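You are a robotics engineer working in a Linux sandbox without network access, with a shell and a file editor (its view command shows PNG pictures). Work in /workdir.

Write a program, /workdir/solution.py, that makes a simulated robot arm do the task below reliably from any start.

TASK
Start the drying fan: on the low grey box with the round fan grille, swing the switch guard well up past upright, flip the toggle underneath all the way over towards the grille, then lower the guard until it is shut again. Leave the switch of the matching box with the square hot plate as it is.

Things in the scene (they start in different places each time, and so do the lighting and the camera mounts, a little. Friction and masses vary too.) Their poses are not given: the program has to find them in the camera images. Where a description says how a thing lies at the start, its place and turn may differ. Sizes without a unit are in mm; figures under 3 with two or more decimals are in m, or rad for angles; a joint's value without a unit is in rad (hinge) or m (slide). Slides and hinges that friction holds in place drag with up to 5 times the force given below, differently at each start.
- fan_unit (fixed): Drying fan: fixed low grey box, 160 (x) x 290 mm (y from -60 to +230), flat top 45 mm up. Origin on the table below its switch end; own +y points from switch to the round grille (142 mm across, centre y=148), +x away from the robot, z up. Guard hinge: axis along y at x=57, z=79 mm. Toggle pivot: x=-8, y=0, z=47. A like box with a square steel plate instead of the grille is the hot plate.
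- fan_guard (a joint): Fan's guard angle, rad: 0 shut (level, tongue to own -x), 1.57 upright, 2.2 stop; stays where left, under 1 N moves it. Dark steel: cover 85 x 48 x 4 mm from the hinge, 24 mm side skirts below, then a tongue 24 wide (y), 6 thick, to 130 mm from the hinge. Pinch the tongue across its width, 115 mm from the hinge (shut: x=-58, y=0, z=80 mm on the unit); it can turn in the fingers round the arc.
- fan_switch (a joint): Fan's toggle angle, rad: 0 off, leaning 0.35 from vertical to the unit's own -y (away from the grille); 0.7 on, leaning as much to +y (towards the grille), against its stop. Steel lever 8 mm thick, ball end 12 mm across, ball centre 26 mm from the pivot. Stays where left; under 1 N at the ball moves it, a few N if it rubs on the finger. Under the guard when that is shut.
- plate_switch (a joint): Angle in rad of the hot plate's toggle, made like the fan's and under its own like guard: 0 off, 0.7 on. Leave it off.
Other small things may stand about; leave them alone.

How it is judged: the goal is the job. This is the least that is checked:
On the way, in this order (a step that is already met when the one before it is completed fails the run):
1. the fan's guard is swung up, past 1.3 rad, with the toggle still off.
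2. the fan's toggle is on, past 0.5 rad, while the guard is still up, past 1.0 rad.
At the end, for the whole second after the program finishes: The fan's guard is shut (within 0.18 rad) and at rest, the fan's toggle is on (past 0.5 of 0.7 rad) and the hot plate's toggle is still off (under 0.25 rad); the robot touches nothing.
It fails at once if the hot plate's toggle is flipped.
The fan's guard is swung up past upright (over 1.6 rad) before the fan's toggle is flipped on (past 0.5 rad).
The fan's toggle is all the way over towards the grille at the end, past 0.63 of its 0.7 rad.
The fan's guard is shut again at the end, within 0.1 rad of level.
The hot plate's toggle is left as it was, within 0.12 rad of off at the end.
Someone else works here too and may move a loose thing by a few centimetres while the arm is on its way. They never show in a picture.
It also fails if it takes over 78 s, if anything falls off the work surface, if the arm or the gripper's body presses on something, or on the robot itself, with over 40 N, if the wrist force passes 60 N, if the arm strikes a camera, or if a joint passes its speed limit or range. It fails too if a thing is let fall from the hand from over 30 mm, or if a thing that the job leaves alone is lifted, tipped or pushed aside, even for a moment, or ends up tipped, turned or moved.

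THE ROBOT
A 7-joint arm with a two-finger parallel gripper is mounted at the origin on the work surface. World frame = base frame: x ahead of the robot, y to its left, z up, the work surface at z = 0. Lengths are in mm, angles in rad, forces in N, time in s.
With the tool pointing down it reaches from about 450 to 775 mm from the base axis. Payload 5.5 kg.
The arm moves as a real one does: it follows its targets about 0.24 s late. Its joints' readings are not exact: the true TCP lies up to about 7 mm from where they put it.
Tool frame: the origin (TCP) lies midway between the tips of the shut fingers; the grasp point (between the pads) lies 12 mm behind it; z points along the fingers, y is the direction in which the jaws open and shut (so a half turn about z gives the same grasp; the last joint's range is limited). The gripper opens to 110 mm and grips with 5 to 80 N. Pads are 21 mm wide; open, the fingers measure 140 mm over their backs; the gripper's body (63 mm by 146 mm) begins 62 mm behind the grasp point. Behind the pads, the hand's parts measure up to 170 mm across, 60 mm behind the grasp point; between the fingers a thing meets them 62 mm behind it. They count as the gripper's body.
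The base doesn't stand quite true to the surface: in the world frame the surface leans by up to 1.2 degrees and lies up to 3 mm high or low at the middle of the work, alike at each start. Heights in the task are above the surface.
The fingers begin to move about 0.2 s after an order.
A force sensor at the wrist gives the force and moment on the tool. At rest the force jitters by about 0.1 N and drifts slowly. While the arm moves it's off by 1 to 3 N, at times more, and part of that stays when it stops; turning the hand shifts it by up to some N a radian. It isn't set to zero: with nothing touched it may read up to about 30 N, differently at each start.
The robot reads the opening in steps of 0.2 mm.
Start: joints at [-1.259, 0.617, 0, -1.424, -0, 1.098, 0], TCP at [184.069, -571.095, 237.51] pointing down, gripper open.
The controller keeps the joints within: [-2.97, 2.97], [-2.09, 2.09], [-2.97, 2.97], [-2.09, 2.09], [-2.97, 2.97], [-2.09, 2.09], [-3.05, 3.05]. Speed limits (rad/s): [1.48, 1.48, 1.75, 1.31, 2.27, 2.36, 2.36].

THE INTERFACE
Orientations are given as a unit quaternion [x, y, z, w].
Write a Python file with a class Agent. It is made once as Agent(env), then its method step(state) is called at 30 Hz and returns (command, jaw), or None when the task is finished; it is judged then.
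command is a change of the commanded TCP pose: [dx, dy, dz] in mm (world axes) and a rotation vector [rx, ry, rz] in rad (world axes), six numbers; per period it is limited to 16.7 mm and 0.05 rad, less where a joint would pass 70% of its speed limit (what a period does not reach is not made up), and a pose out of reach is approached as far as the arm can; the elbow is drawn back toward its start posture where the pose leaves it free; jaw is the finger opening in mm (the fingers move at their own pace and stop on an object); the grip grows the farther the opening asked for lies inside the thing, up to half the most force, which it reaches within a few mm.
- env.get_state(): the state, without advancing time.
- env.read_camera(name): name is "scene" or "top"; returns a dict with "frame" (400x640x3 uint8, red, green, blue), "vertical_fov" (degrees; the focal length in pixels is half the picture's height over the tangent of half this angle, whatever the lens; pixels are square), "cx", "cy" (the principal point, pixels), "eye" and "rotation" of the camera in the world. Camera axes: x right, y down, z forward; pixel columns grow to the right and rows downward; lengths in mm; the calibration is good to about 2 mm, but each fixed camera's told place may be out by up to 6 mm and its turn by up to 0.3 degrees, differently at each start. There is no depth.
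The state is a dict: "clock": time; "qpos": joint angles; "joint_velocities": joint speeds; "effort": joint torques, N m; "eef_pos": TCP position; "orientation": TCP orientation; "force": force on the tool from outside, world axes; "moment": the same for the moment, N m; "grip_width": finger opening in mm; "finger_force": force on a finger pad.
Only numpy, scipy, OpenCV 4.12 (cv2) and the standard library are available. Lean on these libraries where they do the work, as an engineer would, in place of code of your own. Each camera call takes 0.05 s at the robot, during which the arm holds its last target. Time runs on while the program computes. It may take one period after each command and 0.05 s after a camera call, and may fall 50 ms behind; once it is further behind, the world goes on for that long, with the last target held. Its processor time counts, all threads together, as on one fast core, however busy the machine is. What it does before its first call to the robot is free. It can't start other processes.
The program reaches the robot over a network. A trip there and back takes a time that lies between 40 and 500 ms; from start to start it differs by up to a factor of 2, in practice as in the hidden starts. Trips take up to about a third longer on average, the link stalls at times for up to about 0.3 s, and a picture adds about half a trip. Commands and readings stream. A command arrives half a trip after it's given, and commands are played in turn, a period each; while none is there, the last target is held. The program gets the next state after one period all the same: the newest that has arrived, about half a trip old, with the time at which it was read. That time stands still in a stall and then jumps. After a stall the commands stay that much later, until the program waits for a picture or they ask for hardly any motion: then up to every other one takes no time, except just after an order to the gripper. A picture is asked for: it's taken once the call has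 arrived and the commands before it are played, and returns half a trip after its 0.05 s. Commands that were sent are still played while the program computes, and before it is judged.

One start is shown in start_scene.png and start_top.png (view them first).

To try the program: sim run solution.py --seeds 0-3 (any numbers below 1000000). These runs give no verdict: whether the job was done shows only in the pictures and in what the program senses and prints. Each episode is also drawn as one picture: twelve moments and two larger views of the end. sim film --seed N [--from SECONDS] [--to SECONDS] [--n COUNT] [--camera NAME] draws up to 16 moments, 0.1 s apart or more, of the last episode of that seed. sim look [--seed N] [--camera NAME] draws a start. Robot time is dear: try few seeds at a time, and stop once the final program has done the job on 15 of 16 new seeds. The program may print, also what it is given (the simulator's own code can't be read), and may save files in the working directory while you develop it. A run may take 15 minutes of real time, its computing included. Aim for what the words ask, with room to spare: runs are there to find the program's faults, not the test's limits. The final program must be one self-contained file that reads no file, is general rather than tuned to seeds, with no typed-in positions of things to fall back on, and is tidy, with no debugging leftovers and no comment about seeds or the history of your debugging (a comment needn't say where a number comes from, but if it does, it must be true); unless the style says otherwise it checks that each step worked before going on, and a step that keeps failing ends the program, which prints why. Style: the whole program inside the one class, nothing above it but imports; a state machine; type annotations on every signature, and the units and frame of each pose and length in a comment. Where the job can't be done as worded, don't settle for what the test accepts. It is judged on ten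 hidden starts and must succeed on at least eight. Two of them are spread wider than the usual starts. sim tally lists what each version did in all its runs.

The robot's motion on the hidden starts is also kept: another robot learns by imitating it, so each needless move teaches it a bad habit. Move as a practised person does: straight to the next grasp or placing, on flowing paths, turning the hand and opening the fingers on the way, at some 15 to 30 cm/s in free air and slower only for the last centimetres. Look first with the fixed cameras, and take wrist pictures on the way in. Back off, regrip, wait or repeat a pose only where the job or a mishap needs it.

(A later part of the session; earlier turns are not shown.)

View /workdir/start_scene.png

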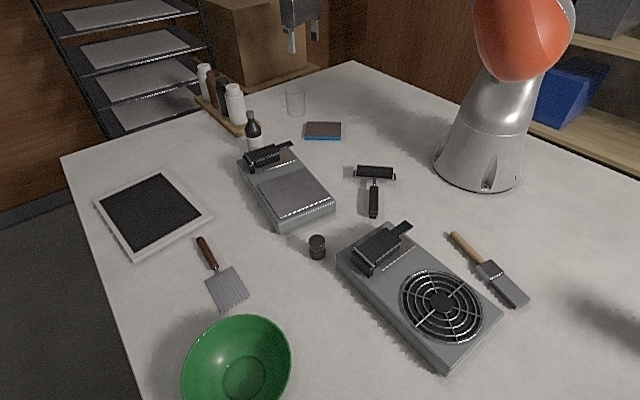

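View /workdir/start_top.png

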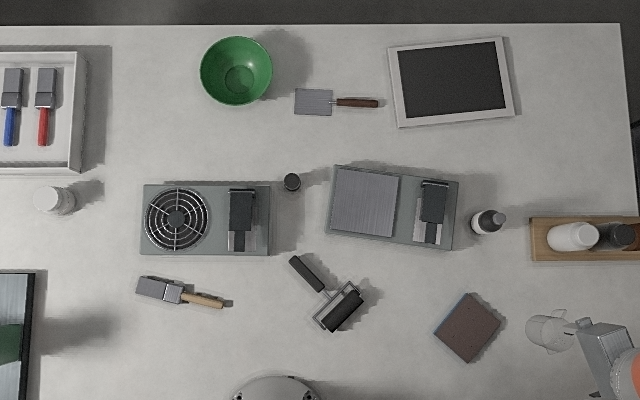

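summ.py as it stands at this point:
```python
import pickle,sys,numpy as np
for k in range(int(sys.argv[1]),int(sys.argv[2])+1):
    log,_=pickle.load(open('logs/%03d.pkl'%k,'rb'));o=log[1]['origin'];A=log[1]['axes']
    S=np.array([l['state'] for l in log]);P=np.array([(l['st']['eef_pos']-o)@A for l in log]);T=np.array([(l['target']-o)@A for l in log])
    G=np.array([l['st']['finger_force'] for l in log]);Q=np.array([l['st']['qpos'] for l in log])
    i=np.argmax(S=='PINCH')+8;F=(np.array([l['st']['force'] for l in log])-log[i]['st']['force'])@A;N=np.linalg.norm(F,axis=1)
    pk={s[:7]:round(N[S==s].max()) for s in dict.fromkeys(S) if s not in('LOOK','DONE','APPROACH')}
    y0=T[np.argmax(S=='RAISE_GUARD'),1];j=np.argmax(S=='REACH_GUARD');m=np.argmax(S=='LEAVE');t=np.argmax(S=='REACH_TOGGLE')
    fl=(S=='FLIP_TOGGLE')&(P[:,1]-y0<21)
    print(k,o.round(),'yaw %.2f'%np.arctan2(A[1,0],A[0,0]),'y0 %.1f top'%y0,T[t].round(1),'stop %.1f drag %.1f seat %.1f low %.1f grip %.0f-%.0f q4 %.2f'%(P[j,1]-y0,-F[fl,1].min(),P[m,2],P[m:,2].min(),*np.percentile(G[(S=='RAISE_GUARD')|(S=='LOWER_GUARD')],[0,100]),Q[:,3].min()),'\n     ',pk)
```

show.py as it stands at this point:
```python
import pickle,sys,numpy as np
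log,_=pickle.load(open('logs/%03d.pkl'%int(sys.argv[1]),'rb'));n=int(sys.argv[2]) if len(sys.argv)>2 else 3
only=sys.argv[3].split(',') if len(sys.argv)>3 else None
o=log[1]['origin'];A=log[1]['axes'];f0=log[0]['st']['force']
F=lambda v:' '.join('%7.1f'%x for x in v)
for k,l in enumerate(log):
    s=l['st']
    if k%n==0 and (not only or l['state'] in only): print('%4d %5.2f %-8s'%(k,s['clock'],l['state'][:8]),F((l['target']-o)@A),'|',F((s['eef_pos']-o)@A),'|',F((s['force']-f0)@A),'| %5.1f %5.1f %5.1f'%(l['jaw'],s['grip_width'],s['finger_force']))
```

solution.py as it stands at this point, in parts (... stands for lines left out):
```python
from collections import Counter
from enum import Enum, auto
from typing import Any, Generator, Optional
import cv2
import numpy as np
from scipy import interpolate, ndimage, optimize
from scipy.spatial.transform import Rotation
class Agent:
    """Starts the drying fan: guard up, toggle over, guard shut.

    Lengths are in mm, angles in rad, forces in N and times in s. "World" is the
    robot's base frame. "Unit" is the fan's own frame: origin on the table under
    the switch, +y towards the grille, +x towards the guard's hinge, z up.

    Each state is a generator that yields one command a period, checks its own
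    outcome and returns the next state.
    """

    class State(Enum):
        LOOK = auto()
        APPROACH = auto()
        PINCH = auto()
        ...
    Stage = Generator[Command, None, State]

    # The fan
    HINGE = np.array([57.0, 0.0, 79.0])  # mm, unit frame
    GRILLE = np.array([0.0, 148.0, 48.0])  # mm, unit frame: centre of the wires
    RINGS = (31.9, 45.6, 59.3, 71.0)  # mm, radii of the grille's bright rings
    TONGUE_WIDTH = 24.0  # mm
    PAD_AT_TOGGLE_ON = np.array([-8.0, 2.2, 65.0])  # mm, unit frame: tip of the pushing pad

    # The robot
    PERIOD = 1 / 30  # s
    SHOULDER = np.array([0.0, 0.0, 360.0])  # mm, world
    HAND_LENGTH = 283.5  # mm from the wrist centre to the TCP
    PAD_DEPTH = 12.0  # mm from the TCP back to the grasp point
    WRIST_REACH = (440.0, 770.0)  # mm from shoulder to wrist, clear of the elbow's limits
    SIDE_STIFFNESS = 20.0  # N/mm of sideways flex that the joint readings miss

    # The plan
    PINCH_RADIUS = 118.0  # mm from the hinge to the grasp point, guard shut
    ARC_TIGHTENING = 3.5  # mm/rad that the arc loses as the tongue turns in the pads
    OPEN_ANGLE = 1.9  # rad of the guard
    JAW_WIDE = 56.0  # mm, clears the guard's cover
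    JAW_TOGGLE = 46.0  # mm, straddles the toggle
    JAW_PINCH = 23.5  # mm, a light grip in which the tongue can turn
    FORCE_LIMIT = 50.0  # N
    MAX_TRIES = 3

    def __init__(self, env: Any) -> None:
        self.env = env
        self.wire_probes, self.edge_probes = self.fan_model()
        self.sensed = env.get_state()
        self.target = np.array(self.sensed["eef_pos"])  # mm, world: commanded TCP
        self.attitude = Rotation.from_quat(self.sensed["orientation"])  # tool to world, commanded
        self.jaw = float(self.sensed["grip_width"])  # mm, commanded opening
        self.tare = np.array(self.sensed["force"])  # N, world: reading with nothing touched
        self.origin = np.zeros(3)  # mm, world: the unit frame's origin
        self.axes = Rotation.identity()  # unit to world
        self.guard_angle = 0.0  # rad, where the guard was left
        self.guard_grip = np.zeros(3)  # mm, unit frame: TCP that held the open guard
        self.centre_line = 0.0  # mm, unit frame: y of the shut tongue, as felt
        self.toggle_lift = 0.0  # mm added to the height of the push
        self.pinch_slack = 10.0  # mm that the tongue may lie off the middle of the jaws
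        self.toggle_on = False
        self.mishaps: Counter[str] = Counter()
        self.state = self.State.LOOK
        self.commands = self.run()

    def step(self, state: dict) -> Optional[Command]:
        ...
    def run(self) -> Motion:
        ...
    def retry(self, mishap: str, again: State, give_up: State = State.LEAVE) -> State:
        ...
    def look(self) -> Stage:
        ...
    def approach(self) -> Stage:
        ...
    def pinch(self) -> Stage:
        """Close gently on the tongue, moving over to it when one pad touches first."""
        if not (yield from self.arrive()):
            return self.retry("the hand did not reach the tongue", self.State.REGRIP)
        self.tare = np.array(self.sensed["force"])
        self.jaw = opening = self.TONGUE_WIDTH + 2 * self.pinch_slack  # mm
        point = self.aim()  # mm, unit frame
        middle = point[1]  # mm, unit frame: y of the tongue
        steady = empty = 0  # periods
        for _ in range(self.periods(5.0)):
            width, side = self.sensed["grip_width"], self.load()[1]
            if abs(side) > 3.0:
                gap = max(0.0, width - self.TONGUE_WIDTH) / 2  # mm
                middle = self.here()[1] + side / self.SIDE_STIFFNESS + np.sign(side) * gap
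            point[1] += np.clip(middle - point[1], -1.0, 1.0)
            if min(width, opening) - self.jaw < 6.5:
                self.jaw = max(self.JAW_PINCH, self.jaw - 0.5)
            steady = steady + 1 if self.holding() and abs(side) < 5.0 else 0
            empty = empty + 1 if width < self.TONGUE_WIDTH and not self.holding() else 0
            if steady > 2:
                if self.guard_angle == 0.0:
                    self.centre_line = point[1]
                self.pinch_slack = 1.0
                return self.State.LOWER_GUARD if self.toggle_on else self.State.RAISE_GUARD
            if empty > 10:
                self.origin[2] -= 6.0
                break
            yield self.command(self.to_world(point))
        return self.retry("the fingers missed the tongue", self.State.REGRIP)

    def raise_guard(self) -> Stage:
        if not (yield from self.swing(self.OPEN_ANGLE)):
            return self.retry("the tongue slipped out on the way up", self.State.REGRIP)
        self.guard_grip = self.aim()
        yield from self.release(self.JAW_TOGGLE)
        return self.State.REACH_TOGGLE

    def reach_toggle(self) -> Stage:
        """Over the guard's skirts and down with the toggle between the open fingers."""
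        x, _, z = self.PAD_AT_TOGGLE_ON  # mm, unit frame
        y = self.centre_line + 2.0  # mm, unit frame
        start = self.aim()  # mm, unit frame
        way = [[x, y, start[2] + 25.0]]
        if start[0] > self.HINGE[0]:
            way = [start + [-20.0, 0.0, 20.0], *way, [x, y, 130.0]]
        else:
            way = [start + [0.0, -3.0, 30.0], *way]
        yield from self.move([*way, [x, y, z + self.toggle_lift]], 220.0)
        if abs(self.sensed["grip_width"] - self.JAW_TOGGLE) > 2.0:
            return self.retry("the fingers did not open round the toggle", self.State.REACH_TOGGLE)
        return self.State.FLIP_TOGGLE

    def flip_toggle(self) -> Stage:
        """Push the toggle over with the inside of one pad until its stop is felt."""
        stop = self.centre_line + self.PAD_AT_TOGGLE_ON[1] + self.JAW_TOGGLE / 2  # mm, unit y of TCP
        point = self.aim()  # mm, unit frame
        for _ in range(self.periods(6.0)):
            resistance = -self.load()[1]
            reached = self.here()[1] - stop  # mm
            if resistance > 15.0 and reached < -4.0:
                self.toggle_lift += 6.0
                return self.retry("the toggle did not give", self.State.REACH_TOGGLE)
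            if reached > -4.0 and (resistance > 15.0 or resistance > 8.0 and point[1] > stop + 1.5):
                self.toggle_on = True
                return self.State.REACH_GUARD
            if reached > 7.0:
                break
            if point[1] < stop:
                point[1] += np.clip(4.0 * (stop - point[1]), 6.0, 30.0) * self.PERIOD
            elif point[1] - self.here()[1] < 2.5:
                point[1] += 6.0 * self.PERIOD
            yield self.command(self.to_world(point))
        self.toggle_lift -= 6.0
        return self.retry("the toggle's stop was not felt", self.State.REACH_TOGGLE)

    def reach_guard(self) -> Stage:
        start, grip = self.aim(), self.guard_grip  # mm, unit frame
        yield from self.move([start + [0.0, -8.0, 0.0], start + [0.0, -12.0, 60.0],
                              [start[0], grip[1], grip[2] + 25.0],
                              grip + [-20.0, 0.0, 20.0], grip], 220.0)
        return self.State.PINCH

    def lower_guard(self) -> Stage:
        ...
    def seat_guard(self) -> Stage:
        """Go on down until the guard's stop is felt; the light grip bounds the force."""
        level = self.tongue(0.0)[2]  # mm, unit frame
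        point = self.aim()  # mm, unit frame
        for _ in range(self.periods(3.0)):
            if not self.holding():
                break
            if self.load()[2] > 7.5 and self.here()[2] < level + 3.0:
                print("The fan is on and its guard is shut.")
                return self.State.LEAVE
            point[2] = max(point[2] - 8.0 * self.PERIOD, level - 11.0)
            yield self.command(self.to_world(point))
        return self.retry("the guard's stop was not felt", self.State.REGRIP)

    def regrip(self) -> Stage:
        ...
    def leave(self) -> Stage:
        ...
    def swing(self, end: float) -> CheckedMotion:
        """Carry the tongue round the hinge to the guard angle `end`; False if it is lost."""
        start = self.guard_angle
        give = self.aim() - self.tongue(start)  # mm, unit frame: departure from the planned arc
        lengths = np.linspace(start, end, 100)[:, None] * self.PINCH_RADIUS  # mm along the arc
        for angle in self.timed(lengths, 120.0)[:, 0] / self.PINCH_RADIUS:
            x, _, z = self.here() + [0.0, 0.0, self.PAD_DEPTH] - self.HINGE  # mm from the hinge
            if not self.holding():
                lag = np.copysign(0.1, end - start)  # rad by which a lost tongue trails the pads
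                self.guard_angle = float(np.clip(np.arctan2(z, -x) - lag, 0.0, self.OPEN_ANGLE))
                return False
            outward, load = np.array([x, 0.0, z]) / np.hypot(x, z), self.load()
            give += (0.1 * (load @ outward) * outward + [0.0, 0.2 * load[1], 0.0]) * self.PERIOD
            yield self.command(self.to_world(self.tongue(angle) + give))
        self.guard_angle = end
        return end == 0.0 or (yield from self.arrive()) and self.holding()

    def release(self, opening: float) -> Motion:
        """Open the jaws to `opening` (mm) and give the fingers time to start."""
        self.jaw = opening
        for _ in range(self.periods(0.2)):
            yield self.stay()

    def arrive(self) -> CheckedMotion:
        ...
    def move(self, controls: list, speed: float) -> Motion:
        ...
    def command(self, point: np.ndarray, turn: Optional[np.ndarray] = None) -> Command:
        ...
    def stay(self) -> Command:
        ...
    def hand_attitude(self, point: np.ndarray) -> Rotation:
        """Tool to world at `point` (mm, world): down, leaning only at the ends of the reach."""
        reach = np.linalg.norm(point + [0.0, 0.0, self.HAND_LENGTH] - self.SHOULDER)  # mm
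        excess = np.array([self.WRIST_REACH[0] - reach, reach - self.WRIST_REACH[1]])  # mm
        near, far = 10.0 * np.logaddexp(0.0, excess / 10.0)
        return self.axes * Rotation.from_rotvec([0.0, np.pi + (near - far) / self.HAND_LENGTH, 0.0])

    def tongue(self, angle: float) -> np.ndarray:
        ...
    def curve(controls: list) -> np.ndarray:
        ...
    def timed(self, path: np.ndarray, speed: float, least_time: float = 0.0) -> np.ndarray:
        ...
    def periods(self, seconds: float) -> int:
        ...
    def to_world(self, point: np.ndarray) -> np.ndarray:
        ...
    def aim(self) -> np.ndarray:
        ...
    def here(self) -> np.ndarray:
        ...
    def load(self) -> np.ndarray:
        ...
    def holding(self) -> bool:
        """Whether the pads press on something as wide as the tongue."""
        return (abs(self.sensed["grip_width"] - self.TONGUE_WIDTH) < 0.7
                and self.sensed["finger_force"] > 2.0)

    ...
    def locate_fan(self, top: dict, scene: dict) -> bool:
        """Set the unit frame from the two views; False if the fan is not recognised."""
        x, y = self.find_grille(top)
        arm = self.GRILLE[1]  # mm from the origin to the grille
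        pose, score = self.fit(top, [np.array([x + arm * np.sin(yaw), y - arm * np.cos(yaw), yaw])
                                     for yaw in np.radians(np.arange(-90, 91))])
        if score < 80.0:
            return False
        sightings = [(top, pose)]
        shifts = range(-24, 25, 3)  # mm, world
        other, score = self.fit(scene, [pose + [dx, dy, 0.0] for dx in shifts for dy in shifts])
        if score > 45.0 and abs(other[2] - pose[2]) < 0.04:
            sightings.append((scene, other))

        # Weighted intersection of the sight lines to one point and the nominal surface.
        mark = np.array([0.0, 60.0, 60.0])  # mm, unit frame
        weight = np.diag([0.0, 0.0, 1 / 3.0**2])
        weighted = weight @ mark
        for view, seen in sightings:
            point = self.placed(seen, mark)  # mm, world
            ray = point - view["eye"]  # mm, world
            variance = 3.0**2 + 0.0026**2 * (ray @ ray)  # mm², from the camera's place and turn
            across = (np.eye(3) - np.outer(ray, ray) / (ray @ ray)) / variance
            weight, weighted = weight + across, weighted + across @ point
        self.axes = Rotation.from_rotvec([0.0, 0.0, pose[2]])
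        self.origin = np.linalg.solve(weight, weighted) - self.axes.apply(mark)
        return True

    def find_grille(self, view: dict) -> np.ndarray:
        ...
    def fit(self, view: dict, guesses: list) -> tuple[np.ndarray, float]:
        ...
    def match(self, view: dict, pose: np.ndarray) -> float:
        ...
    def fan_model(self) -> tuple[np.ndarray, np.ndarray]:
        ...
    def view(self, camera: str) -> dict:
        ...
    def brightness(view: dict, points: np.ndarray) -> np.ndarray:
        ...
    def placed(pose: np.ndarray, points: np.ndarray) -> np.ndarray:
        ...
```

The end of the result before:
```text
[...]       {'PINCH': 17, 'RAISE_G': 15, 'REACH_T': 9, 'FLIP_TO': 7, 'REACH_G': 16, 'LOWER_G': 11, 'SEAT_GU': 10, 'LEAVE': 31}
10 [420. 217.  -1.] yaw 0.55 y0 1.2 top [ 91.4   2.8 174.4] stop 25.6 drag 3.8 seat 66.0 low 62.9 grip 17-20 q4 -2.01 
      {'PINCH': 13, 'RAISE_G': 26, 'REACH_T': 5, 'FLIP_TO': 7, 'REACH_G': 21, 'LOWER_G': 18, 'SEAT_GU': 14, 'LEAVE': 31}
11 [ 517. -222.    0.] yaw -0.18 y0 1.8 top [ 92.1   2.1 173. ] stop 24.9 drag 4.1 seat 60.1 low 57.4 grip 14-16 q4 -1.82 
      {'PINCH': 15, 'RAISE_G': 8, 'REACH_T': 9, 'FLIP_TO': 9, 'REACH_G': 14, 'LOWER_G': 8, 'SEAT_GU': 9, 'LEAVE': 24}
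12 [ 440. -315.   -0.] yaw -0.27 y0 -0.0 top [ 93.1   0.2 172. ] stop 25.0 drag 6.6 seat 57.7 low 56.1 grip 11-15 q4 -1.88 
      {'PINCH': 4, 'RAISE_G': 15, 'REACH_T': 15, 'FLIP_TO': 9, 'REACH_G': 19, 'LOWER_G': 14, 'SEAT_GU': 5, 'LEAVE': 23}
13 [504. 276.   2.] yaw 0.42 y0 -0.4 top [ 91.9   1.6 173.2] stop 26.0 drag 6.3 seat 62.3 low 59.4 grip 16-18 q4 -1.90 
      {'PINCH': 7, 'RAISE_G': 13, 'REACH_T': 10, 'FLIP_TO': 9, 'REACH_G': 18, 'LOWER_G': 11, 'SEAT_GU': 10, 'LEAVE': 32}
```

```bash
cd /workdir; python3 - <<'E'
s=open('solution.py').read()
s=s.replace("        self.guard_grip = self.aim()\n","        self.guard_grip = self.aim() + [0.0, 0.0, self.CLOSING_CREEP]\n")
s=s.replace("TCP that held the open guard","TCP to take the open guard from")
s=s.replace("    OPEN_ANGLE =","    CLOSING_CREEP = 5.0  # mm that the tongue creeps up the pads while it is lowered\n    OPEN_ANGLE =")
s=s.replace("self.here()[2] < level + 3.0","self.here()[2] < level + 8.0").replace("point[2] - 8.0 * self.PERIOD","point[2] - 11.0 * self.PERIOD")
s=s.replace("""                self.origin[2] -= 6.0
""","""                self.origin[2] -= 6.0  # the pads shut above the tongue
""")
open('solution.py','w').write(s)
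base=s+open('devtail.py').read()
open('dev.py','w').write(base)
# A: large sideways and fore-aft error, then a second push to see whether the toggle stayed
open('fa.py','w').write(base+'''
    def locate_fan(s,a,b):
        r=super().locate_fan(a,b); s.origin=s.origin+s.axes.apply([-7,9,-3]); return r
    def reach_guard(s):
        if not hasattr(s,'again'):
            s.again=1; p=s.aim()
            yield from s.move([p+[0,-8,0],p+[0,-12,60]],220.)
            yield from s.arrive()
            return s.State.REACH_TOGGLE
        return (yield from super().reach_guard())
''')
# B: hand far too high; C: tongue dropped in both swings
open('fb.py','w').write(base+'''
    def locate_fan(s,a,b):
        r=super().locate_fan(a,b); s.origin=s.origin+[0,0,17]; return r
''')
open('fc.py','w').write(base+'''
    def command(s,p,t=None):
        n=s.state.name
        if n in('RAISE_GUARD','LOWER_GUARD') and abs(s.aim()[0]+10)<4 and not hasattr(s,n): setattr(s,n,1); s.jaw=30.
        return super().command(p,t)
''')
E
for x in a:7 b:4 c:9; do sim run f${x%:*}.py --seeds ${x#*:} | grep -v drawn; done; python3 summ.py 14 16; python3 show.py 14 4 PINCH,FLIP_TOGGLE
```

```text
seed 7: ran (25.67 s, 0.12 s of it while the program computed)
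  peaks (forces smoothed over 0.04 s; joint_speed as a share of its limit): {'wrist_N': 26.47, 'joint_speed': 0.52}
  printed:
    Trying again: the fingers missed the tongue.
    The fan is on and its guard is shut.
    log 14
1 run
seed 4: ran (20.76 s)
  peaks (forces smoothed over 0.04 s; joint_speed as a share of its limit): {'wrist_N': 31.76, 'joint_speed': 0.63}
  printed:
    The fan is on and its guard is shut.
    log 15
1 run
seed 9: ran (28.42 s, 0.07 s of it while the program computed)
  peaks (forces smoothed over 0.04 s; joint_speed as a share of its limit): {'wrist_N': 32.22, 'joint_speed': 0.55}
  printed:
    Trying again: the tongue slipped out on the way up.
    Trying again: the tongue slipped out on the way down.
    The fan is on and its guard is shut.
    log 16
1 run
14 [ 511. -212.   -3.] yaw -0.18 y0 -7.0 top [ 91.8  -6.9 173.8] stop 24.1 drag 4.1 seat 61.2 low 56.8 grip 5-17 q4 -1.85 
      {'PINCH': 27, 'RAISE_G': 11, 'REACH_T': 3, 'FLIP_TO': 11, 'REACH_G': 20, 'REGRIP': 1, 'LOWER_G': 21, 'SEAT_GU': 19, 'LEAVE': 20}
15 [ 556. -292.   17.] yaw -0.39 y0 3.9 top [ 91.5   4.5 174.5] stop 31.0 drag 5.2 seat 63.1 low 59.6 grip 15-17 q4 -1.64 
      {'PINCH': 17, 'RAISE_G': 24, 'REACH_T': 19, 'FLIP_TO': 17, 'REACH_G': 14, 'LOWER_G': 26, 'SEAT_GU': 4, 'LEAVE': 33}
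16 [504. 276.   2.] yaw 0.42 y0 -0.4 top [ 92.9   1.7 171.7] stop 26.1 drag 5.9 seat 61.2 low 57.7 grip 3-17 q4 -1.90 
      {'PINCH': 6, 'RAISE_G': 21, 'REGRIP': 2, 'REACH_T': 21, 'FLIP_TO': 9, 'REACH_G': 17, 'LOWER_G': 20, 'SEAT_GU': 9, 'LEAVE': 33}
  84  3.19 PINCH      -61.0     0.0    67.0 |   -60.9    -0.4    92.5 |    -0.4    -0.0    -0.2 |  56.0  56.0   0.0
  88  3.32 PINCH      -61.0     0.0    67.0 |   -60.9    -0.1    80.5 |    -0.6     0.1    -0.4 |  56.0  56.0   0.0
  92  3.46 PINCH      -61.0     0.0    67.0 |   -61.0    -0.0    72.4 |    -0.9     0.3    -0.5 |  56.0  56.0   0.0
  96  3.58 PINCH      -61.0     0.0    67.0 |   -61.0    -0.0    68.9 |    -0.9     0.5    -0.4 |  42.5  56.0   0.0
 100  3.72 PINCH      -61.0     0.0    67.0 |   -61.0    -0.0    67.6 |    -0.7     0.2    -0.2 |  40.5  56.0   0.0
 104  3.85 PINCH      -61.0     0.0    67.0 |   -61.0    -0.0    67.2 |    -0.8     0.0    -0.1 |  38.5  56.0   0.0
 108  3.98 PINCH      -61.0     0.0    67.0 |   -61.0    -0.0    67.1 |    -0.7     0.1    -0.1 |  37.5  48.0   0.0
 112  4.12 PINCH      -61.0     0.0    67.0 |   -61.0     0.0    67.0 |    -0.9     0.1    -0.0 |  36.0  41.8   0.0
 116  4.26 PINCH      -61.0     0.0    67.0 |   -61.0    -0.0    67.0 |    -0.8     0.2    -0.0 |  34.0  39.6   0.0
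 120  4.39 PINCH      -61.0     0.0    67.0 |   -61.0    -0.1    67.0 |    -0.9    -1.8    -0.1 |  32.0  37.7   0.9
 124  4.51 PINCH      -61.0    -2.0    67.0 |   -61.0    -0.2    67.0 |    -0.8    -3.9    -0.4 |  30.5  37.1   2.1
 128  4.66 PINCH      -61.0    -6.0    67.0 |   -61.0    -0.6    67.1 |    -1.1   -10.3    -1.0 |  28.5  35.0   5.2
 132  4.79 PINCH      -61.0    -6.4    67.0 |   -61.0    -1.0    67.1 |    -1.4   -16.0    -0.9 |  26.5  33.2   8.2
 136  4.92 PINCH      -61.0    -6.7    67.0 |   -61.0    -2.4    67.1 |    -1.4   -12.5    -0.8 |  24.5  31.3   6.3
 140  5.06 PINCH      -61.0    -7.0    67.0 |   -61.0    -4.5    67.0 |    -0.8    -0.0     0.1 |  23.5  29.5   0.0
 144  5.19 PINCH      -61.0    -7.0    67.0 |   -61.0    -5.7    67.0 |    -0.6     0.1     0.1 |  23.5  27.4   0.0
 148  5.32 PINCH      -61.0    -7.0    67.0 |   -61.0    -6.4    67.0 |    -0.8     0.0     0.0 |  23.5  25.5   0.0
 152  5.45 PINCH      -61.0    -7.0    67.0 |   -61.0    -6.9    67.0 |    -0.6    -2.1    -0.1 |  23.5  23.9   2.9
 284  9.86 FLIP_TOG    -8.0    -1.0    65.0 |    -7.6    -5.0    83.1 |    -0.3     0.9    -0.4 |  46.0  45.9   0.0
 288  9.99 FLIP_TOG    -8.0     3.0    65.0 |    -7.9    -5.0    72.9 |    -0.3     0.5    -0.7 |  46.0  45.9   0.0
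 292 10.12 FLIP_TOG    -8.0     7.0    65.0 |    -8.0    -4.5    67.8 |    -0.6     0.3    -0.4 |  46.0  45.9   0.0
 296 10.26 FLIP_TOG    -8.0    11.0    65.0 |    -8.0    -2.1    65.9 |    -0.8     0.3    -0.5 |  46.0  45.9   0.0
 300 10.39 FLIP_TOG    -8.0    14.2    65.0 |    -8.0     1.4    65.3 |    -1.0    -0.3     0.2 |  46.0  45.9   0.0
 304 10.53 FLIP_TOG    -8.0    15.9    65.0 |    -7.9     5.0    65.2 |    -1.5    -3.6     3.4 |  46.0  45.9   1.7
 308 10.66 FLIP_TOG    -8.0    16.9    65.0 |    -8.0     9.0    65.1 |    -1.5    -2.1     2.7 |  46.0  45.9   1.3
 312 10.79 FLIP_TOG    -8.0    17.7    65.0 |    -7.9    12.3    65.1 |    -1.3    -1.9     2.1 |  46.0  45.9   1.0
 316 10.92 FLIP_TOG    -8.0    18.3    65.0 |    -7.9    14.5    65.1 |    -0.4    -3.0     1.1 |  46.0  45.9   1.6
 320 11.05 FLIP_TOG    -8.0    18.5    65.0 |    -7.9    15.8    65.1 |    -0.2    -3.6     1.8 |  46.0  46.1   2.0
 324 11.18 FLIP_TOG    -8.0    19.3    65.0 |    -7.9    16.9    65.1 |    -0.2    -5.5     1.9 |  46.0  46.1   2.7
 396 13.58 FLIP_TOG    -8.0    -2.0    65.0 |    -7.9    -4.8    75.1 |    -0.2    -0.1    -1.1 |  46.0  45.9   0.0
 400 13.72 FLIP_TOG    -8.0     2.0    65.0 |    -8.0    -4.8    68.5 |    -0.9    -0.5    -0.9 |  46.0  45.9   0.0
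 404 13.85 FLIP_TOG    -8.0     6.0    65.0 |    -8.0    -3.0    66.2 |    -0.6     0.1    -0.4 |  46.0  45.9   0.0
 408 13.98 FLIP_TOG    -8.0    10.0    65.0 |    -8.0     0.3    65.4 |    -0.6     0.2    -0.4 |  46.0  45.9   0.0
 412 14.12 FLIP_TOG    -8.0    13.5    65.0 |    -8.0     4.3    65.1 |    -0.8     0.3    -0.1 |  46.0  45.9   0.0
 416 14.25 FLIP_TOG    -8.0    15.6    65.0 |    -8.0     8.0    65.1 |    -0.9    -0.3     0.1 |  46.0  45.9   0.0
 420 14.38 FLIP_TOG    -8.0    16.7    65.0 |    -8.0    11.5    65.0 |    -0.5     0.3    -0.3 |  46.0  45.9   0.0
 424 14.53 FLIP_TOG    -8.0    17.5    65.0 |    -8.0    14.3    65.0 |    -0.8     0.4    -0.4 |  46.0  45.9   0.0
 428 14.66 FLIP_TOG    -8.0    18.3    65.0 |    -8.0    15.9    65.0 |    -0.9     0.1    -0.4 |  46.0  45.9   0.1
 432 14.78 FLIP_TOG    -8.0    19.1    65.0 |    -8.0    16.7    65.0 |    -0.0    -5.1    -1.5 |  46.0  45.9   1.9
 484 16.52 PINCH       92.2    -6.9   178.4 |    79.3    -6.9   186.2 |     0.2     0.2     0.6 |  46.0  45.9   0.0
 488 16.66 PINCH       92.2    -6.9   178.4 |    87.3    -6.9   181.8 |     0.1     0.5     0.3 |  46.0  45.9   0.0
 492 16.78 PINCH       92.2    -6.9   178.4 |    90.4    -6.9   179.6 |    -0.2     0.2    -0.3 |  24.5  45.9   0.0
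 496 16.92 PINCH       92.2    -6.9   178.4 |    91.6    -6.9   178.7 |    -0.8     0.2    -0.2 |  23.5  45.9   0.0
 500 17.05 PINCH       92.2    -6.9   178.4 |    92.0    -6.9   178.5 |    -0.6     0.2    -0.2 |  23.5  35.0   0.0
 504 17.19 PINCH       92.2    -6.9   178.4 |    92.1    -7.0   178.4 |    -0.6    -0.1    -0.1 |  23.5  24.3   0.1
 508 17.32 PINCH       92.2    -6.9   178.4 |    92.2    -7.0   178.4 |    -0.7    -1.0     0.1 |  23.5  23.5   1.6
 512 17.45 PINCH       92.2    -6.9   178.4 |    92.2    -7.0   178.4 |    -0.8    -0.9     0.2 |  23.5  23.5   1.8
 536 18.25 PINCH       93.0    -6.9   166.4 |    92.8    -6.9   171.6 |    -0.1     0.1    -0.0 |  56.0  56.0   0.0
 540 18.39 PINCH       93.0    -6.9   166.4 |    92.9    -6.9   168.1 |    -0.8     0.2     0.0 |  42.0  56.0   0.0
 544 18.52 PINCH       93.0    -6.9   166.4 |    93.0    -6.9   167.0 |    -0.6     0.2     0.0 |  40.0  56.0   0.0
 548 18.65 PINCH       93.0    -6.9   166.4 |    93.0    -7.0   166.6 |    -0.9     0.7     1.5 |  38.0  45.5  34.9
 552 18.78 PINCH       93.0    -2.9   166.4 |    93.7    -6.9   167.2 |     2.6     1.8    14.9 |  36.0  41.4   7.7
 556 18.93 PINCH       93.0     1.1   166.4 |    93.8    -6.4   167.2 |     2.6     1.1    16.0 |  34.0  39.1   8.1
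 560 19.06 PINCH       93.0    -0.9   166.4 |    93.7    -4.6   167.2 |     2.5    -9.7    14.8 |  32.0  37.1   7.8
 564 19.19 PINCH       93.0    -4.9   166.4 |    93.7    -2.2   167.2 |     2.7   -13.2    13.5 |  30.0  35.0   7.3
 568 19.32 PINCH       93.0    -7.1   166.4 |    93.7    -2.0   167.2 |     2.5    -9.9    14.2 |  28.0  33.2   9.9
 572 19.45 PINCH       93.0    -6.2   166.4 |    93.7    -3.7   167.2 |     2.6     3.5    15.8 |  26.0  31.3   8.3
 576 19.59 PINCH       93.0    -2.2   166.4 |    93.8    -5.2   167.2 |     2.9    10.7    16.4 |  24.0  29.0   8.6
 580 19.73 PINCH       93.0    -3.3   166.4 |    93.8    -5.5   167.2 |     3.5     0.4    15.3 |  23.5  27.2   8.6
 584 19.86 PINCH       93.0    -7.0   166.4 |    93.8    -5.4   167.2 |     4.7   -19.1    12.2 |  23.5  25.3  14.1
 588 19.99 PINCH       93.0    -7.1   166.4 |    93.8    -6.1   167.2 |     4.2   -20.3    12.4 |  23.5  23.9  15.0
 592 20.12 PINCH       93.0    -7.1   166.4 |    93.8    -6.7   167.2 |     3.4    -7.4    14.6 |  23.5  23.9  16.3
```

```bash
cd /workdir; python3 show.py 14 6 RAISE_GUARD; cat dev.py - > fd.py <<'E'

    def flip_toggle(s):
        y=s.centre_line
        yield from s.move([[-45,y,65],[-45,y,57]],100.)
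        for _ in range(12): yield s.stay()
        s.tare=s.sensed['force']
        for k in range(200):
            if s.load()[2]>1.5: break
            yield s.command(s.target-[0,0,.1])
        print('plate',s.sensed['eef_pos'].round(1),s.load().round(1))
        yield from s.move([s.aim()+[0,0,30],s.aim()+[-30,-30,100]],200.)
        return s.State.DONE
E
sim run fd.py --seeds 3,4,7,1 | grep -v drawn
cat > gang.py <<'E'
import pickle,sys,numpy as np,cv2
from scipy import optimize
from solution import Agent
class Env:
    def get_state(s): return log[0]['st']
    def read_camera(s,n): return s.shot
out=[]
for k in sys.argv[1:]:
    log,sh=pickle.load(open('logs/%03d.pkl'%int(k),'rb'));e=Env();a=Agent(e);o=log[1]['origin'];A=log[1]['axes']
    e.shot=sh[1][1];v0=a.view('scene');e.shot=sh[-1][1];v=a.view('scene')
    pose,_=a.fit(v0,[np.array([o[0]+i,o[1]+j,np.arctan2(A[1,0],A[0,0])]) for i in range(-15,16,3) for j in range(-15,16,3)])
    E=a.edge_probes[:,a.edge_probes[0,:,2]>80]-a.HINGE
    rot=lambda t:E@np.array([[np.cos(t),0,-np.sin(t)],[0,1,0],[np.sin(t),0,np.cos(t)]])+a.HINGE
    def sc(t):
        i,j=a.brightness(v,a.placed(pose,rot(t)));return np.nansum(np.tanh(2*abs(i-j)))
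    ts=np.r_[np.arange(-.1,2.25,.01)];t=ts[np.argmax([sc(t) for t in ts])]
    S=[l['state'] for l in log];T=(log[S.index('REACH_TOGGLE')]['target']-o)@A
    print(k,'guard %.2f'%t,'hand',T.round(1),'angle %.2f'%np.arctan2(T[2]+12-79,57-T[0]))
    P=(a.placed(pose,rot(t).mean(0))-v['eye'])@v['axes'];u=v['focal']*P[:,:2]/P[:,2:]+v['centre'];ce=u.mean(0);s=P[0,2]/190
    M=np.array([[s,0,225-s*ce[0]],[0,s,225-s*ce[1]]]);im=cv2.warpAffine(cv2.convertScaleAbs(e.shot['frame'][:,:,::-1],alpha=1.5),M,(450,450),flags=cv2.INTER_CUBIC)
    for w in u*s+M[:,2]: cv2.circle(im,tuple(np.round(w).astype(int).tolist()),1,(0,0,255),-1)
    out.append(im)
while len(out)%4: out.append(out[0]*0)
cv2.imwrite('pics/z.png',np.vstack([np.hstack(out[i:i+4]) for i in range(0,len(out),4)]))
E
python3 gang.py 17 18 19 20
```

View /workdir/pics/z.png

```text
 156  5.58 RAISE_GU   -60.9    -7.0    70.0 |   -61.0    -7.0    67.0 |    -0.4    -0.8    -0.3 |  23.5  23.7   6.2
 162  5.79 RAISE_GU   -58.0    -7.0    90.2 |   -61.0    -7.1    67.0 |    -0.4    -0.5    -0.2 |  23.5  23.7   6.3
 168  5.99 RAISE_GU   -50.4    -7.1   112.3 |   -60.9    -7.1    69.9 |    -0.5    -0.8    -2.3 |  23.5  23.7   6.3
 174  6.18 RAISE_GU   -38.7    -7.1   132.4 |   -59.2    -7.1    84.0 |    -6.6     0.2    -1.3 |  23.5  23.7   5.9
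 180  6.38 RAISE_GU   -23.4    -7.1   149.7 |   -53.2    -7.2   104.7 |    -9.1     0.3     1.6 |  23.5  23.7   4.9
 186  6.58 RAISE_GU    -5.2    -7.1   163.5 |   -42.9    -7.2   125.1 |    -8.9     0.7     3.3 |  23.5  23.7   4.8
 192  6.78 RAISE_GU    15.4    -7.0   173.3 |   -28.7    -7.2   143.3 |    -8.0     0.4     4.9 |  23.5  23.7   4.9
 198  6.97 RAISE_GU    37.3    -7.0   178.9 |   -12.2    -7.2   157.8 |    -7.8     0.5     7.8 |  23.5  23.7   5.1
 204  7.19 RAISE_GU    59.8    -7.0   179.9 |     9.4    -7.2   170.1 |    -6.1     0.9     8.7 |  23.5  23.7   5.7
 210  7.39 RAISE_GU    80.4    -7.0   176.8 |    31.0    -7.2   177.0 |    -4.6     1.1     9.3 |  23.5  23.7   6.7
 216  7.59 RAISE_GU    90.6    -7.0   173.9 |    53.3    -7.2   179.6 |    -3.0     1.2     9.4 |  23.5  23.7   9.7
 222  7.79 RAISE_GU    92.2    -6.9   173.4 |    74.1    -7.1   177.9 |    -0.5     0.3     6.0 |  23.5  23.7   7.3
 228  7.99 RAISE_GU    92.2    -6.9   173.4 |    86.8    -7.1   175.0 |    -1.2    -0.8     3.0 |  23.5  23.7   6.4
 234  8.19 RAISE_GU    92.2    -6.9   173.4 |    91.0    -7.0   173.6 |    -2.3    -0.9    -0.3 |  46.0  23.7   6.2
seed 3: ran (17.34 s, 0.11 s of it while the program computed)
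  peaks (forces smoothed over 0.04 s; joint_speed as a share of its limit): {'wrist_N': 28.07, 'joint_speed': 0.51}
  printed:
    plate [381.3 194.6  48.4] [-0.7  0.3  4.1]
    log 19
seed 4: ran (15.7 s, 0.1 s of it while the program computed)
  peaks (forces smoothed over 0.04 s; joint_speed as a share of its limit): {'wrist_N': 16.54, 'joint_speed': 0.63}
  printed:
    plate [ 516.3 -271.8   51.1] [-0.2  0.   2.4]
    log 17
seed 7: ran (16.55 s, 0.12 s of it while the program computed)
  peaks (forces smoothed over 0.04 s; joint_speed as a share of its limit): {'wrist_N': 24.22, 'joint_speed': 0.53}
  printed:
    plate [ 472.6 -212.2   49.9] [-0.7 -0.1  4.1]
    log 20
seed 1: ran (16.88 s, 0.08 s of it while the program computed)
  peaks (forces smoothed over 0.04 s; joint_speed as a share of its limit): {'wrist_N': 25.99, 'joint_speed': 0.44}
  printed:
    plate [463.4 125.8  49.4] [-1.6 -0.8  7.1]
    log 18
4 run
17 guard 1.90 hand [ 91.5   4.6 173.7] angle 1.88
18 guard 1.87 hand [ 90.9  -2.4 174.6] angle 1.88
19 guard 1.84 hand [ 91.4   2.8 174.4] angle 1.88
20 guard 1.94 hand [ 92.1   2.1 173. ] angle 1.89
```

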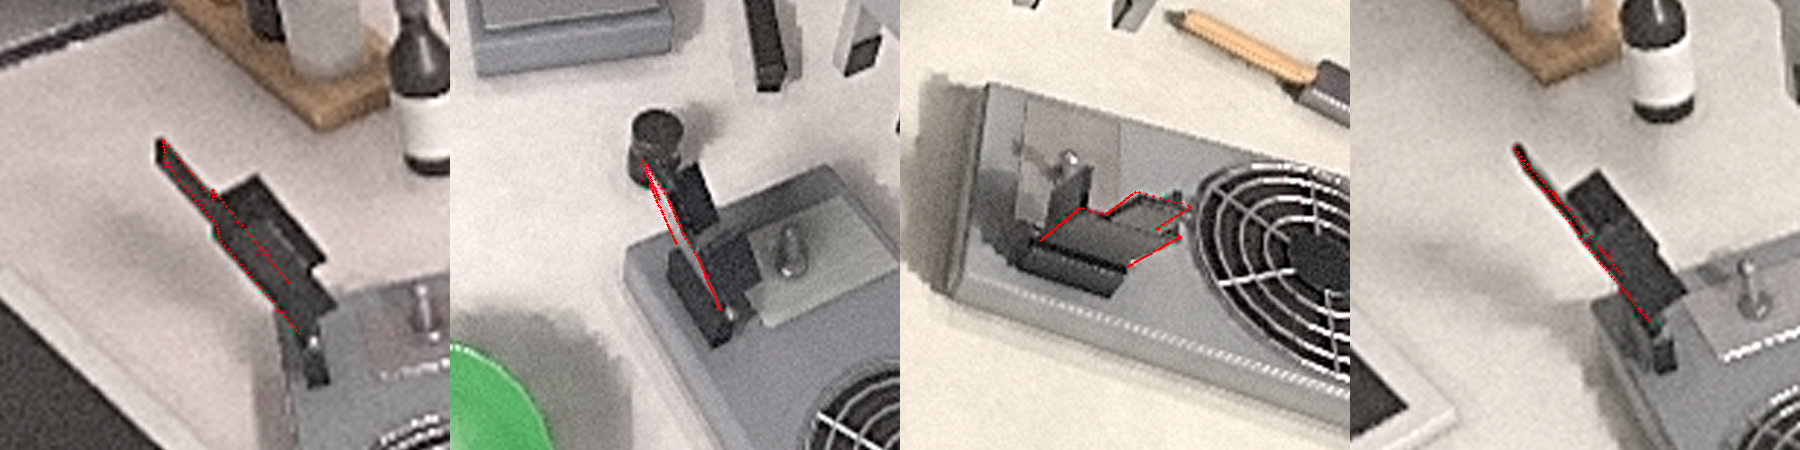

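```bash
cd /workdir; python3 - <<'E'
s=open('solution.py').read()
def rep(a,b):
    global s
    assert s.count(a)==1,a
    s=s.replace(a,b)
rep("""    # The robot
""","""    # The work surface, measured by touch: z = SURFACE_HEIGHT + SURFACE_SLOPE * x in the world
    SURFACE_HEIGHT = -5.6  # mm
    SURFACE_SLOPE = 0.018

    # The robot
""")
rep("    CLOSING_CREEP = 5.0  # mm that the tongue creeps up the pads while it is lowered\n","    CREEP = np.array([3.0, 0.0, 2.0])  # mm, unit frame: allowance for the tongue's creep in the pads\n")
rep("[0.0, 0.0, self.CLOSING_CREEP]","self.CREEP")
rep("    JAW_PINCH = 23.5  # mm, a light grip in which the tongue can turn\n","    JAW_PINCH = 23.5  # mm, just inside the tongue\n    GRIP_FORCE = 12.0  # N, light enough for the tongue to turn in the pads\n")
rep("""            if min(width, opening) - self.jaw < 6.5:
                self.jaw = max(self.JAW_PINCH, self.jaw - 0.5)
""","""            if width < self.TONGUE_WIDTH + 0.2:
                self.trim_grip()
            elif min(width, opening) - self.jaw < 6.5:
                self.jaw = max(self.JAW_PINCH, self.jaw - 0.5)
""")
rep("""            if empty > 10:
                self.origin[2] -= 6.0  # the pads shut above the tongue
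                break
""","""            if empty > self.periods(1.0):
                self.shift_search()
                break
""")
rep("""    def raise_guard(""","""    def shift_search(self) -> None:
        \"\"\"After a miss, seek a shut tongue lower down and a raised one to either side.\"\"\"
        if self.guard_angle == 0.0:
            self.origin[2] -= 6.0
        else:
            self.guard_angle += self.search_step
            self.search_step *= -2.0

    def raise_guard(""")
rep("        self.toggle_on = False\n","        self.search_step = 0.08  # rad of the guard\n        self.toggle_on = False\n")
rep("""            if reached > 7.0:
                break
""","")
rep("""            if resistance > 15.0 and reached < -4.0:
""","""            if reached > 3.5:
                break
            if resistance > 15.0 and reached < -4.0:
""")
rep("""            yield self.command(self.to_world(self.tongue(angle) + give))
""","""            self.trim_grip()
            yield self.command(self.to_world(self.tongue(angle) + give))
""")
rep("""    def release(""","""    def trim_grip(self) -> None:
        \"\"\"Nudge the jaw order so that the pads press with GRIP_FORCE.\"\"\"
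        excess = self.sensed["finger_force"] - self.GRIP_FORCE
        self.jaw = float(np.clip(self.jaw + 0.0015 * excess, self.JAW_PINCH - 0.8, self.JAW_PINCH + 0.15))

    def release(""")
rep("""        return (abs(self.sensed["grip_width"] - self.TONGUE_WIDTH) < 0.7
                and self.sensed["finger_force"] > 2.0)""","""        margin = self.sensed["grip_width"] - self.TONGUE_WIDTH  # mm
        return -1.5 < margin < 0.7 and self.sensed["finger_force"] > 2.0""")
rep("""        # Weighted intersection of the sight lines to one point and the nominal surface.
        mark = np.array([0.0, 60.0, 60.0])  # mm, unit frame
        weight = np.diag([0.0, 0.0, 1 / 3.0**2])
        weighted = weight @ mark
""","""        # Weighted intersection of the sight lines to one point with its plane above the surface.
        self.axes = Rotation.from_euler("zy", [pose[2], -self.SURFACE_SLOPE])
        mark = np.array([0.0, 60.0, 60.0])  # mm, unit frame
        normal = self.axes.apply([0.0, 0.0, 1.0])
        weight = np.outer(normal, normal)
        weighted = normal * (self.SURFACE_HEIGHT + mark[2])
""")
rep("        self.axes = Rotation.from_rotvec([0.0, 0.0, pose[2]])\n","")
open('solution.py','w').write(s)
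open('dev.py','w').write(s+open('devtail.py').read())
E
sim run dev.py --seeds 5,10,20,21,22,23 | grep -v drawn; python3 summ.py 21 26
```

```text
seed 5: ran (21.32 s, 0.12 s of it while the program computed)
  peaks (forces smoothed over 0.04 s; joint_speed as a share of its limit): {'wrist_N': 25.12, 'joint_speed': 0.46}
  printed:
    The fan is on and its guard is shut.
    log 23
seed 10: ran (20.52 s, 0.08 s of it while the program computed)
  peaks (forces smoothed over 0.04 s; joint_speed as a share of its limit): {'wrist_N': 18.99, 'joint_speed': 0.49}
  printed:
    The fan is on and its guard is shut.
    log 24
seed 20: ran (20.43 s, 0.07 s of it while the program computed)
  peaks (forces smoothed over 0.04 s; joint_speed as a share of its limit): {'wrist_N': 20.53, 'joint_speed': 0.51}
  printed:
    The fan is on and its guard is shut.
    log 21
seed 21: ran (19.35 s, 0.11 s of it while the program computed)
  peaks (forces smoothed over 0.04 s; joint_speed as a share of its limit): {'wrist_N': 19.17, 'joint_speed': 0.55}
  printed:
    The fan is on and its guard is shut.
    log 22
seed 22: ran (21.82 s, 0.15 s of it while the program computed)
  peaks (forces smoothed over 0.04 s; joint_speed as a share of its limit): {'wrist_N': 18.37, 'joint_speed': 0.53}
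  printed:
    The fan is on and its guard is shut.
    log 25
seed 23: ran (19.9 s, 0.07 s of it while the program computed)
  peaks (forces smoothed over 0.04 s; joint_speed as a share of its limit): {'wrist_N': 20.24, 'joint_speed': 0.61}
  printed:
    The fan is on and its guard is shut.
    log 26
6 run
21 [424. 151.   2.] yaw -0.15 y0 4.9 top [ 92.9   4.8 172.7] stop 26.4 drag 7.1 seat 66.1 low 62.7 grip 12-18 q4 -2.04 
      {'PINCH': 14, 'RAISE_G': 11, 'REACH_T': 6, 'FLIP_TO': 8, 'REACH_G': 18, 'LOWER_G': 9, 'SEAT_GU': 5, 'LEAVE': 21}
22 [ 468. -340.    3.] yaw -0.56 y0 -2.8 top [ 92.8  -2.  172.5] stop 26.0 drag 2.3 seat 61.6 low 58.4 grip 12-17 q4 -1.79 
      {'PINCH': 14, 'RAISE_G': 6, 'REACH_T': 7, 'FLIP_TO': 7, 'REACH_G': 19, 'LOWER_G': 13, 'SEAT_GU': 6, 'LEAVE': 20}
23 [540. 161.   4.] yaw -0.25 y0 1.9 top [ 93.8   2.6 171.1] stop 26.4 drag 4.6 seat 59.3 low 56.2 grip 11-17 q4 -1.90 
      {'PINCH': 14, 'RAISE_G': 19, 'REACH_T': 16, 'FLIP_TO': 7, 'REACH_G': 15, 'LOWER_G': 22, 'SEAT_GU': 12, 'LEAVE': 27}
24 [ 442. -314.    2.] yaw -0.27 y0 -1.3 top [ 93.4  -0.3 172.1] stop 26.0 drag 6.8 seat 58.8 low 56.2 grip 11-17 q4 -1.89 
      {'PINCH': 9, 'RAISE_G': 14, 'REACH_T': 11, 'FLIP_TO': 9, 'REACH_G': 20, 'LOWER_G': 16, 'SEAT_GU': 12, 'LEAVE': 20}
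25 [550.  89.   4.] yaw 0.20 y0 -1.0 top [ 92.2  -0.4 173.3] stop 26.2 drag 4.5 seat 63.1 low 59.6 grip 11-17 q4 -1.89 
      {'PINCH': 8, 'RAISE_G': 8, 'REACH_T': 4, 'FLIP_TO': 7, 'REACH_G': 18, 'LOWER_G': 5, 'SEAT_GU': 4, 'LEAVE': 19}
26 [ 625. -176.    6.] yaw 0.15 y0 -0.6 top [ 92.    1.4 173.6] stop 26.3 drag 2.3 seat 62.9 low 59.9 grip 11-18 q4 -1.68 
      {'PINCH': 6, 'RAISE_G': 13, 'REACH_T': 6, 'FLIP_TO': 7, 'REACH_G': 17, 'LOWER_G': 9, 'SEAT_GU': 6, 'LEAVE': 21}
```

```bash
cd /workdir; python3 - <<'E'
s=open('solution.py').read()
def rep(a,b):
    global s
    assert s.count(a)==1,a
    s=s.replace(a,b)
rep("[-8.0, 2.2, 65.0]","[-8.0, 2.9, 65.0]")
rep("point[1] > stop + 1.5","point[1] > stop + 1.0")
rep("np.array([3.0, 0.0, 2.0])","np.array([3.0, 0.0, 4.0])")
rep("level - 11.0","level - 13.0")
rep("(440.0, 770.0)","(450.0, 770.0)")
rep("""        return self.axes * Rotation.from_rotvec([0.0, np.pi + (near - far) / self.HAND_LENGTH, 0.0])
""","""        outward = self.axes.apply([1.0, 0.0, 0.0])[:2] @ point[:2] / np.linalg.norm(point[:2])
        lean = (near - far) / (self.HAND_LENGTH * max(outward, 0.6))  # rad about the unit's y
        return self.axes * Rotation.from_rotvec([0.0, np.pi + lean, 0.0])
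""")
rep("""            way = [start + [-20.0, 0.0, 20.0], *way, [x, y, 130.0]]
        else:
            way = [start + [0.0, -3.0, 30.0], *way]
""","""            way = [start + [-20.0, 0.0, 20.0], [x, y, start[2] + 25.0], [x, y, 130.0]]
        else:  # after a failed push, lift over the toggle
            way = [start + [0.0, -3.0, 30.0], [x, y, start[2] + 30.0]]
""")
rep("        way = [[x, y, start[2] + 25.0]]\n","")
rep("""        self.guard_angle = end
        return end == 0.0 or (yield from self.arrive()) and self.holding()
""","""        self.guard_angle = end
        return True
""")
rep("""        if not (yield from self.swing(self.OPEN_ANGLE)):
            return self.retry("the tongue slipped out on the way up", self.State.REGRIP)
""","""        if not (yield from self.swing(self.OPEN_ANGLE)):
            return self.retry("the tongue slipped out on the way up", self.State.REGRIP)
        if not ((yield from self.arrive()) and self.holding()):
            return self.retry("the guard did not come all the way up", self.State.REGRIP)
""")
rep("""        if not (yield from self.arrive()):
            return self.retry("the hand did not reach""","""        if not (yield from self.arrive()):
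            return self.retry("the hand did not reach""")
rep("""    def reach_guard(self) -> Stage:
""","""    def reach_guard(self) -> Stage:
        \"\"\"Off the toggle, up and back astride the raised tongue.\"\"\"
""")
rep("Each state is a generator that yields one command a period, checks its own\n    outcome and returns the next state.","Each state is a generator that yields one command a period and returns the\n    next state. A step that fails its check is tried again, up to MAX_TRIES times.")
open('solution.py','w').write(s)
base=s+open('devtail.py').read()
open('dev.py','w').write(base)
open('fe.py','w').write(base+'''
    def raise_guard(s):
        s.toggle_lift=14.
        return (yield from super().raise_guard())
''')
E
sim run fe.py --seeds 20 | grep -v drawn; python3 summ.py 27 27; python3 show.py 27 5 FLIP_TOGGLE,REACH_TOGGLE | tail -42
```

```text
seed 20: ran (23.52 s)
  peaks (forces smoothed over 0.04 s; joint_speed as a share of its limit): {'wrist_N': 20.61, 'joint_speed': 0.5}
  printed:
    Trying again: the toggle's stop was not felt.
    The fan is on and its guard is shut.
    log 27
1 run
27 [424. 151.   2.] yaw -0.15 y0 4.8 top [ 93.1   4.7 172.5] stop 27.5 drag 6.5 seat 65.1 low 61.6 grip 12-18 q4 -2.00 
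      {'PINCH': 16, 'RAISE_G': 15, 'REACH_T': 7, 'FLIP_TO': 9, 'REACH_G': 17, 'LOWER_G': 16, 'SEAT_GU': 11, 'LEAVE': 21}
 260  8.96 REACH_TO    91.3     4.7   174.1 |    92.8     5.0   172.0 |    -5.4     2.6    -3.2 |  46.0  23.9  12.6
 265  9.13 REACH_TO    75.9     4.9   183.5 |    93.3     4.7   172.2 |    -0.6    -1.3    -0.3 |  46.0  44.5   0.0
 270  9.29 REACH_TO    43.2     5.5   189.0 |    89.6     4.7   175.2 |     0.5    -0.6    -0.6 |  46.0  45.9   0.0
 275  9.47 REACH_TO     9.6     6.3   176.8 |    73.0     5.2   183.2 |     0.6    -1.2     0.8 |  46.0  45.9   0.0
 280  9.63 REACH_TO    -5.0     6.7   144.9 |    43.8     6.1   185.9 |    -1.4    -0.9     1.8 |  46.0  45.9   0.0
 285  9.80 REACH_TO    -7.6     6.8   116.1 |    15.0     6.9   172.4 |    -2.8    -1.1     2.2 |  46.0  45.9   0.0
 290  9.97 REACH_TO    -8.0     6.8    95.5 |    -0.3     7.0   145.7 |    -1.7    -0.7    -0.1 |  46.0  45.9   0.0
 295 10.12 REACH_TO    -8.0     6.8    83.2 |    -5.6     7.0   120.3 |    -0.8    -1.6    -1.3 |  46.0  45.9   0.0
 300 10.30 REACH_TO    -8.0     6.8    79.0 |    -7.3     6.9    98.7 |    -0.7    -2.0    -0.5 |  46.0  45.9   0.0
 305 10.46 FLIP_TOG    -8.0    11.8    79.0 |    -7.9     6.8    86.5 |    -0.9    -1.2    -0.2 |  46.0  45.9   0.0
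 310 10.63 FLIP_TOG    -8.0    16.8    79.0 |    -8.0     7.9    80.8 |    -1.1    -1.2    -0.2 |  46.0  45.9   0.0
 315 10.80 FLIP_TOG    -8.0    21.8    79.0 |    -8.0    11.8    79.4 |    -1.2    -1.3     0.2 |  46.0  45.9   0.0
 320 10.97 FLIP_TOG    -8.0    26.2    79.0 |    -8.0    16.5    79.1 |    -0.6    -1.4    -0.2 |  46.0  45.9   0.0
 325 11.13 FLIP_TOG    -8.0    28.5    79.0 |    -8.0    21.4    79.0 |    -1.3    -1.1    -0.1 |  46.0  45.9   0.0
 330 11.30 FLIP_TOG    -8.0    29.6    79.0 |    -8.0    25.5    79.0 |    -1.2    -0.9     0.3 |  46.0  45.9   0.0
 335 11.46 FLIP_TOG    -8.0    30.6    79.0 |    -8.0    27.9    79.0 |    -0.6    -1.3     0.1 |  46.0  45.9   0.0
 340 11.63 FLIP_TOG    -8.0    31.6    79.0 |    -8.0    29.4    79.0 |    -0.7    -1.0     0.0 |  46.0  45.9   0.0
 345 11.79 FLIP_TOG    -8.0    32.6    79.0 |    -8.0    30.5    79.0 |    -0.8    -0.9    -0.1 |  46.0  45.9   0.0
 350 11.97 FLIP_TOG    -8.0    33.6    79.0 |    -8.0    31.6    79.0 |    -1.0    -1.0     0.1 |  46.0  45.9   0.0
 355 12.13 FLIP_TOG    -8.0    34.6    79.0 |    -8.0    32.6    79.0 |    -0.7    -1.3     0.1 |  46.0  45.9   0.0
 360 12.29 FLIP_TOG    -8.0    35.6    79.0 |    -8.0    33.5    79.0 |    -0.9    -1.4     0.1 |  46.0  45.9   0.0
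 365 12.47 REACH_TO    -8.0    35.7    81.9 |    -8.0    34.6    79.0 |    -1.2    -1.1    -0.1 |  46.0  45.9   0.0
 370 12.63 REACH_TO    -8.0    28.2    98.0 |    -8.0    35.5    79.2 |    -1.1    -1.1    -0.5 |  46.0  45.9   0.0
 375 12.80 REACH_TO    -8.0    10.4    92.3 |    -8.1    34.7    84.3 |    -1.1    -0.4    -1.2 |  46.0  45.9   0.0
 380 12.97 REACH_TO    -8.0     7.0    78.9 |    -7.8    25.3    94.3 |    -0.8    -1.1     2.3 |  46.0  45.9   0.0
 385 13.13 REACH_TO    -8.0     6.8    73.3 |    -7.7    13.5    90.0 |    -1.7    -1.1    -0.2 |  46.0  45.9   0.0
 390 13.30 FLIP_TOG    -8.0    10.8    73.0 |    -7.9     8.5    80.4 |    -0.6    -1.2    -0.3 |  46.0  45.9   0.0
 395 13.47 FLIP_TOG    -8.0    15.8    73.0 |    -8.0     7.9    75.0 |    -0.7    -1.6     0.1 |  46.0  45.9   0.0
 400 13.63 FLIP_TOG    -8.0    20.8    73.0 |    -8.0    11.0    73.5 |    -1.0    -1.0     0.2 |  46.0  45.9   0.0
 405 13.80 FLIP_TOG    -8.0    25.5    73.0 |    -8.0    15.4    73.1 |    -0.6    -7.6     6.5 |  46.0  45.9   2.6
 410 13.96 FLIP_TOG    -8.0    28.1    73.0 |    -8.0    20.0    73.0 |    -1.0    -4.4     3.4 |  46.0  46.1   1.6
 415 14.13 FLIP_TOG    -8.0    29.4    73.0 |    -8.0    24.7    73.0 |    -0.7    -3.1     2.4 |  46.0  45.9   1.2
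 420 14.30 FLIP_TOG    -8.0    30.4    73.0 |    -8.0    27.5    73.0 |    -1.4    -2.9     2.2 |  46.0  45.9   1.1
 425 14.46 FLIP_TOG    -8.0    31.4    73.0 |    -8.0    29.0    73.0 |    -0.8    -3.0     2.6 |  46.0  45.9   1.0
 430 14.62 FLIP_TOG    -8.0    32.4    73.0 |    -8.0    30.2    73.0 |    -0.9    -3.1     1.7 |  46.0  45.9   1.0
 435 14.80 FLIP_TOG    -8.0    33.4    73.0 |    -8.0    31.2    73.0 |    -1.0    -3.2     0.8 |  46.0  45.9   1.0
 440 14.96 FLIP_TOG    -8.0    34.4    73.0 |    -8.1    32.0    73.0 |    -0.6    -5.5     1.1 |  46.0  45.9   2.3
```

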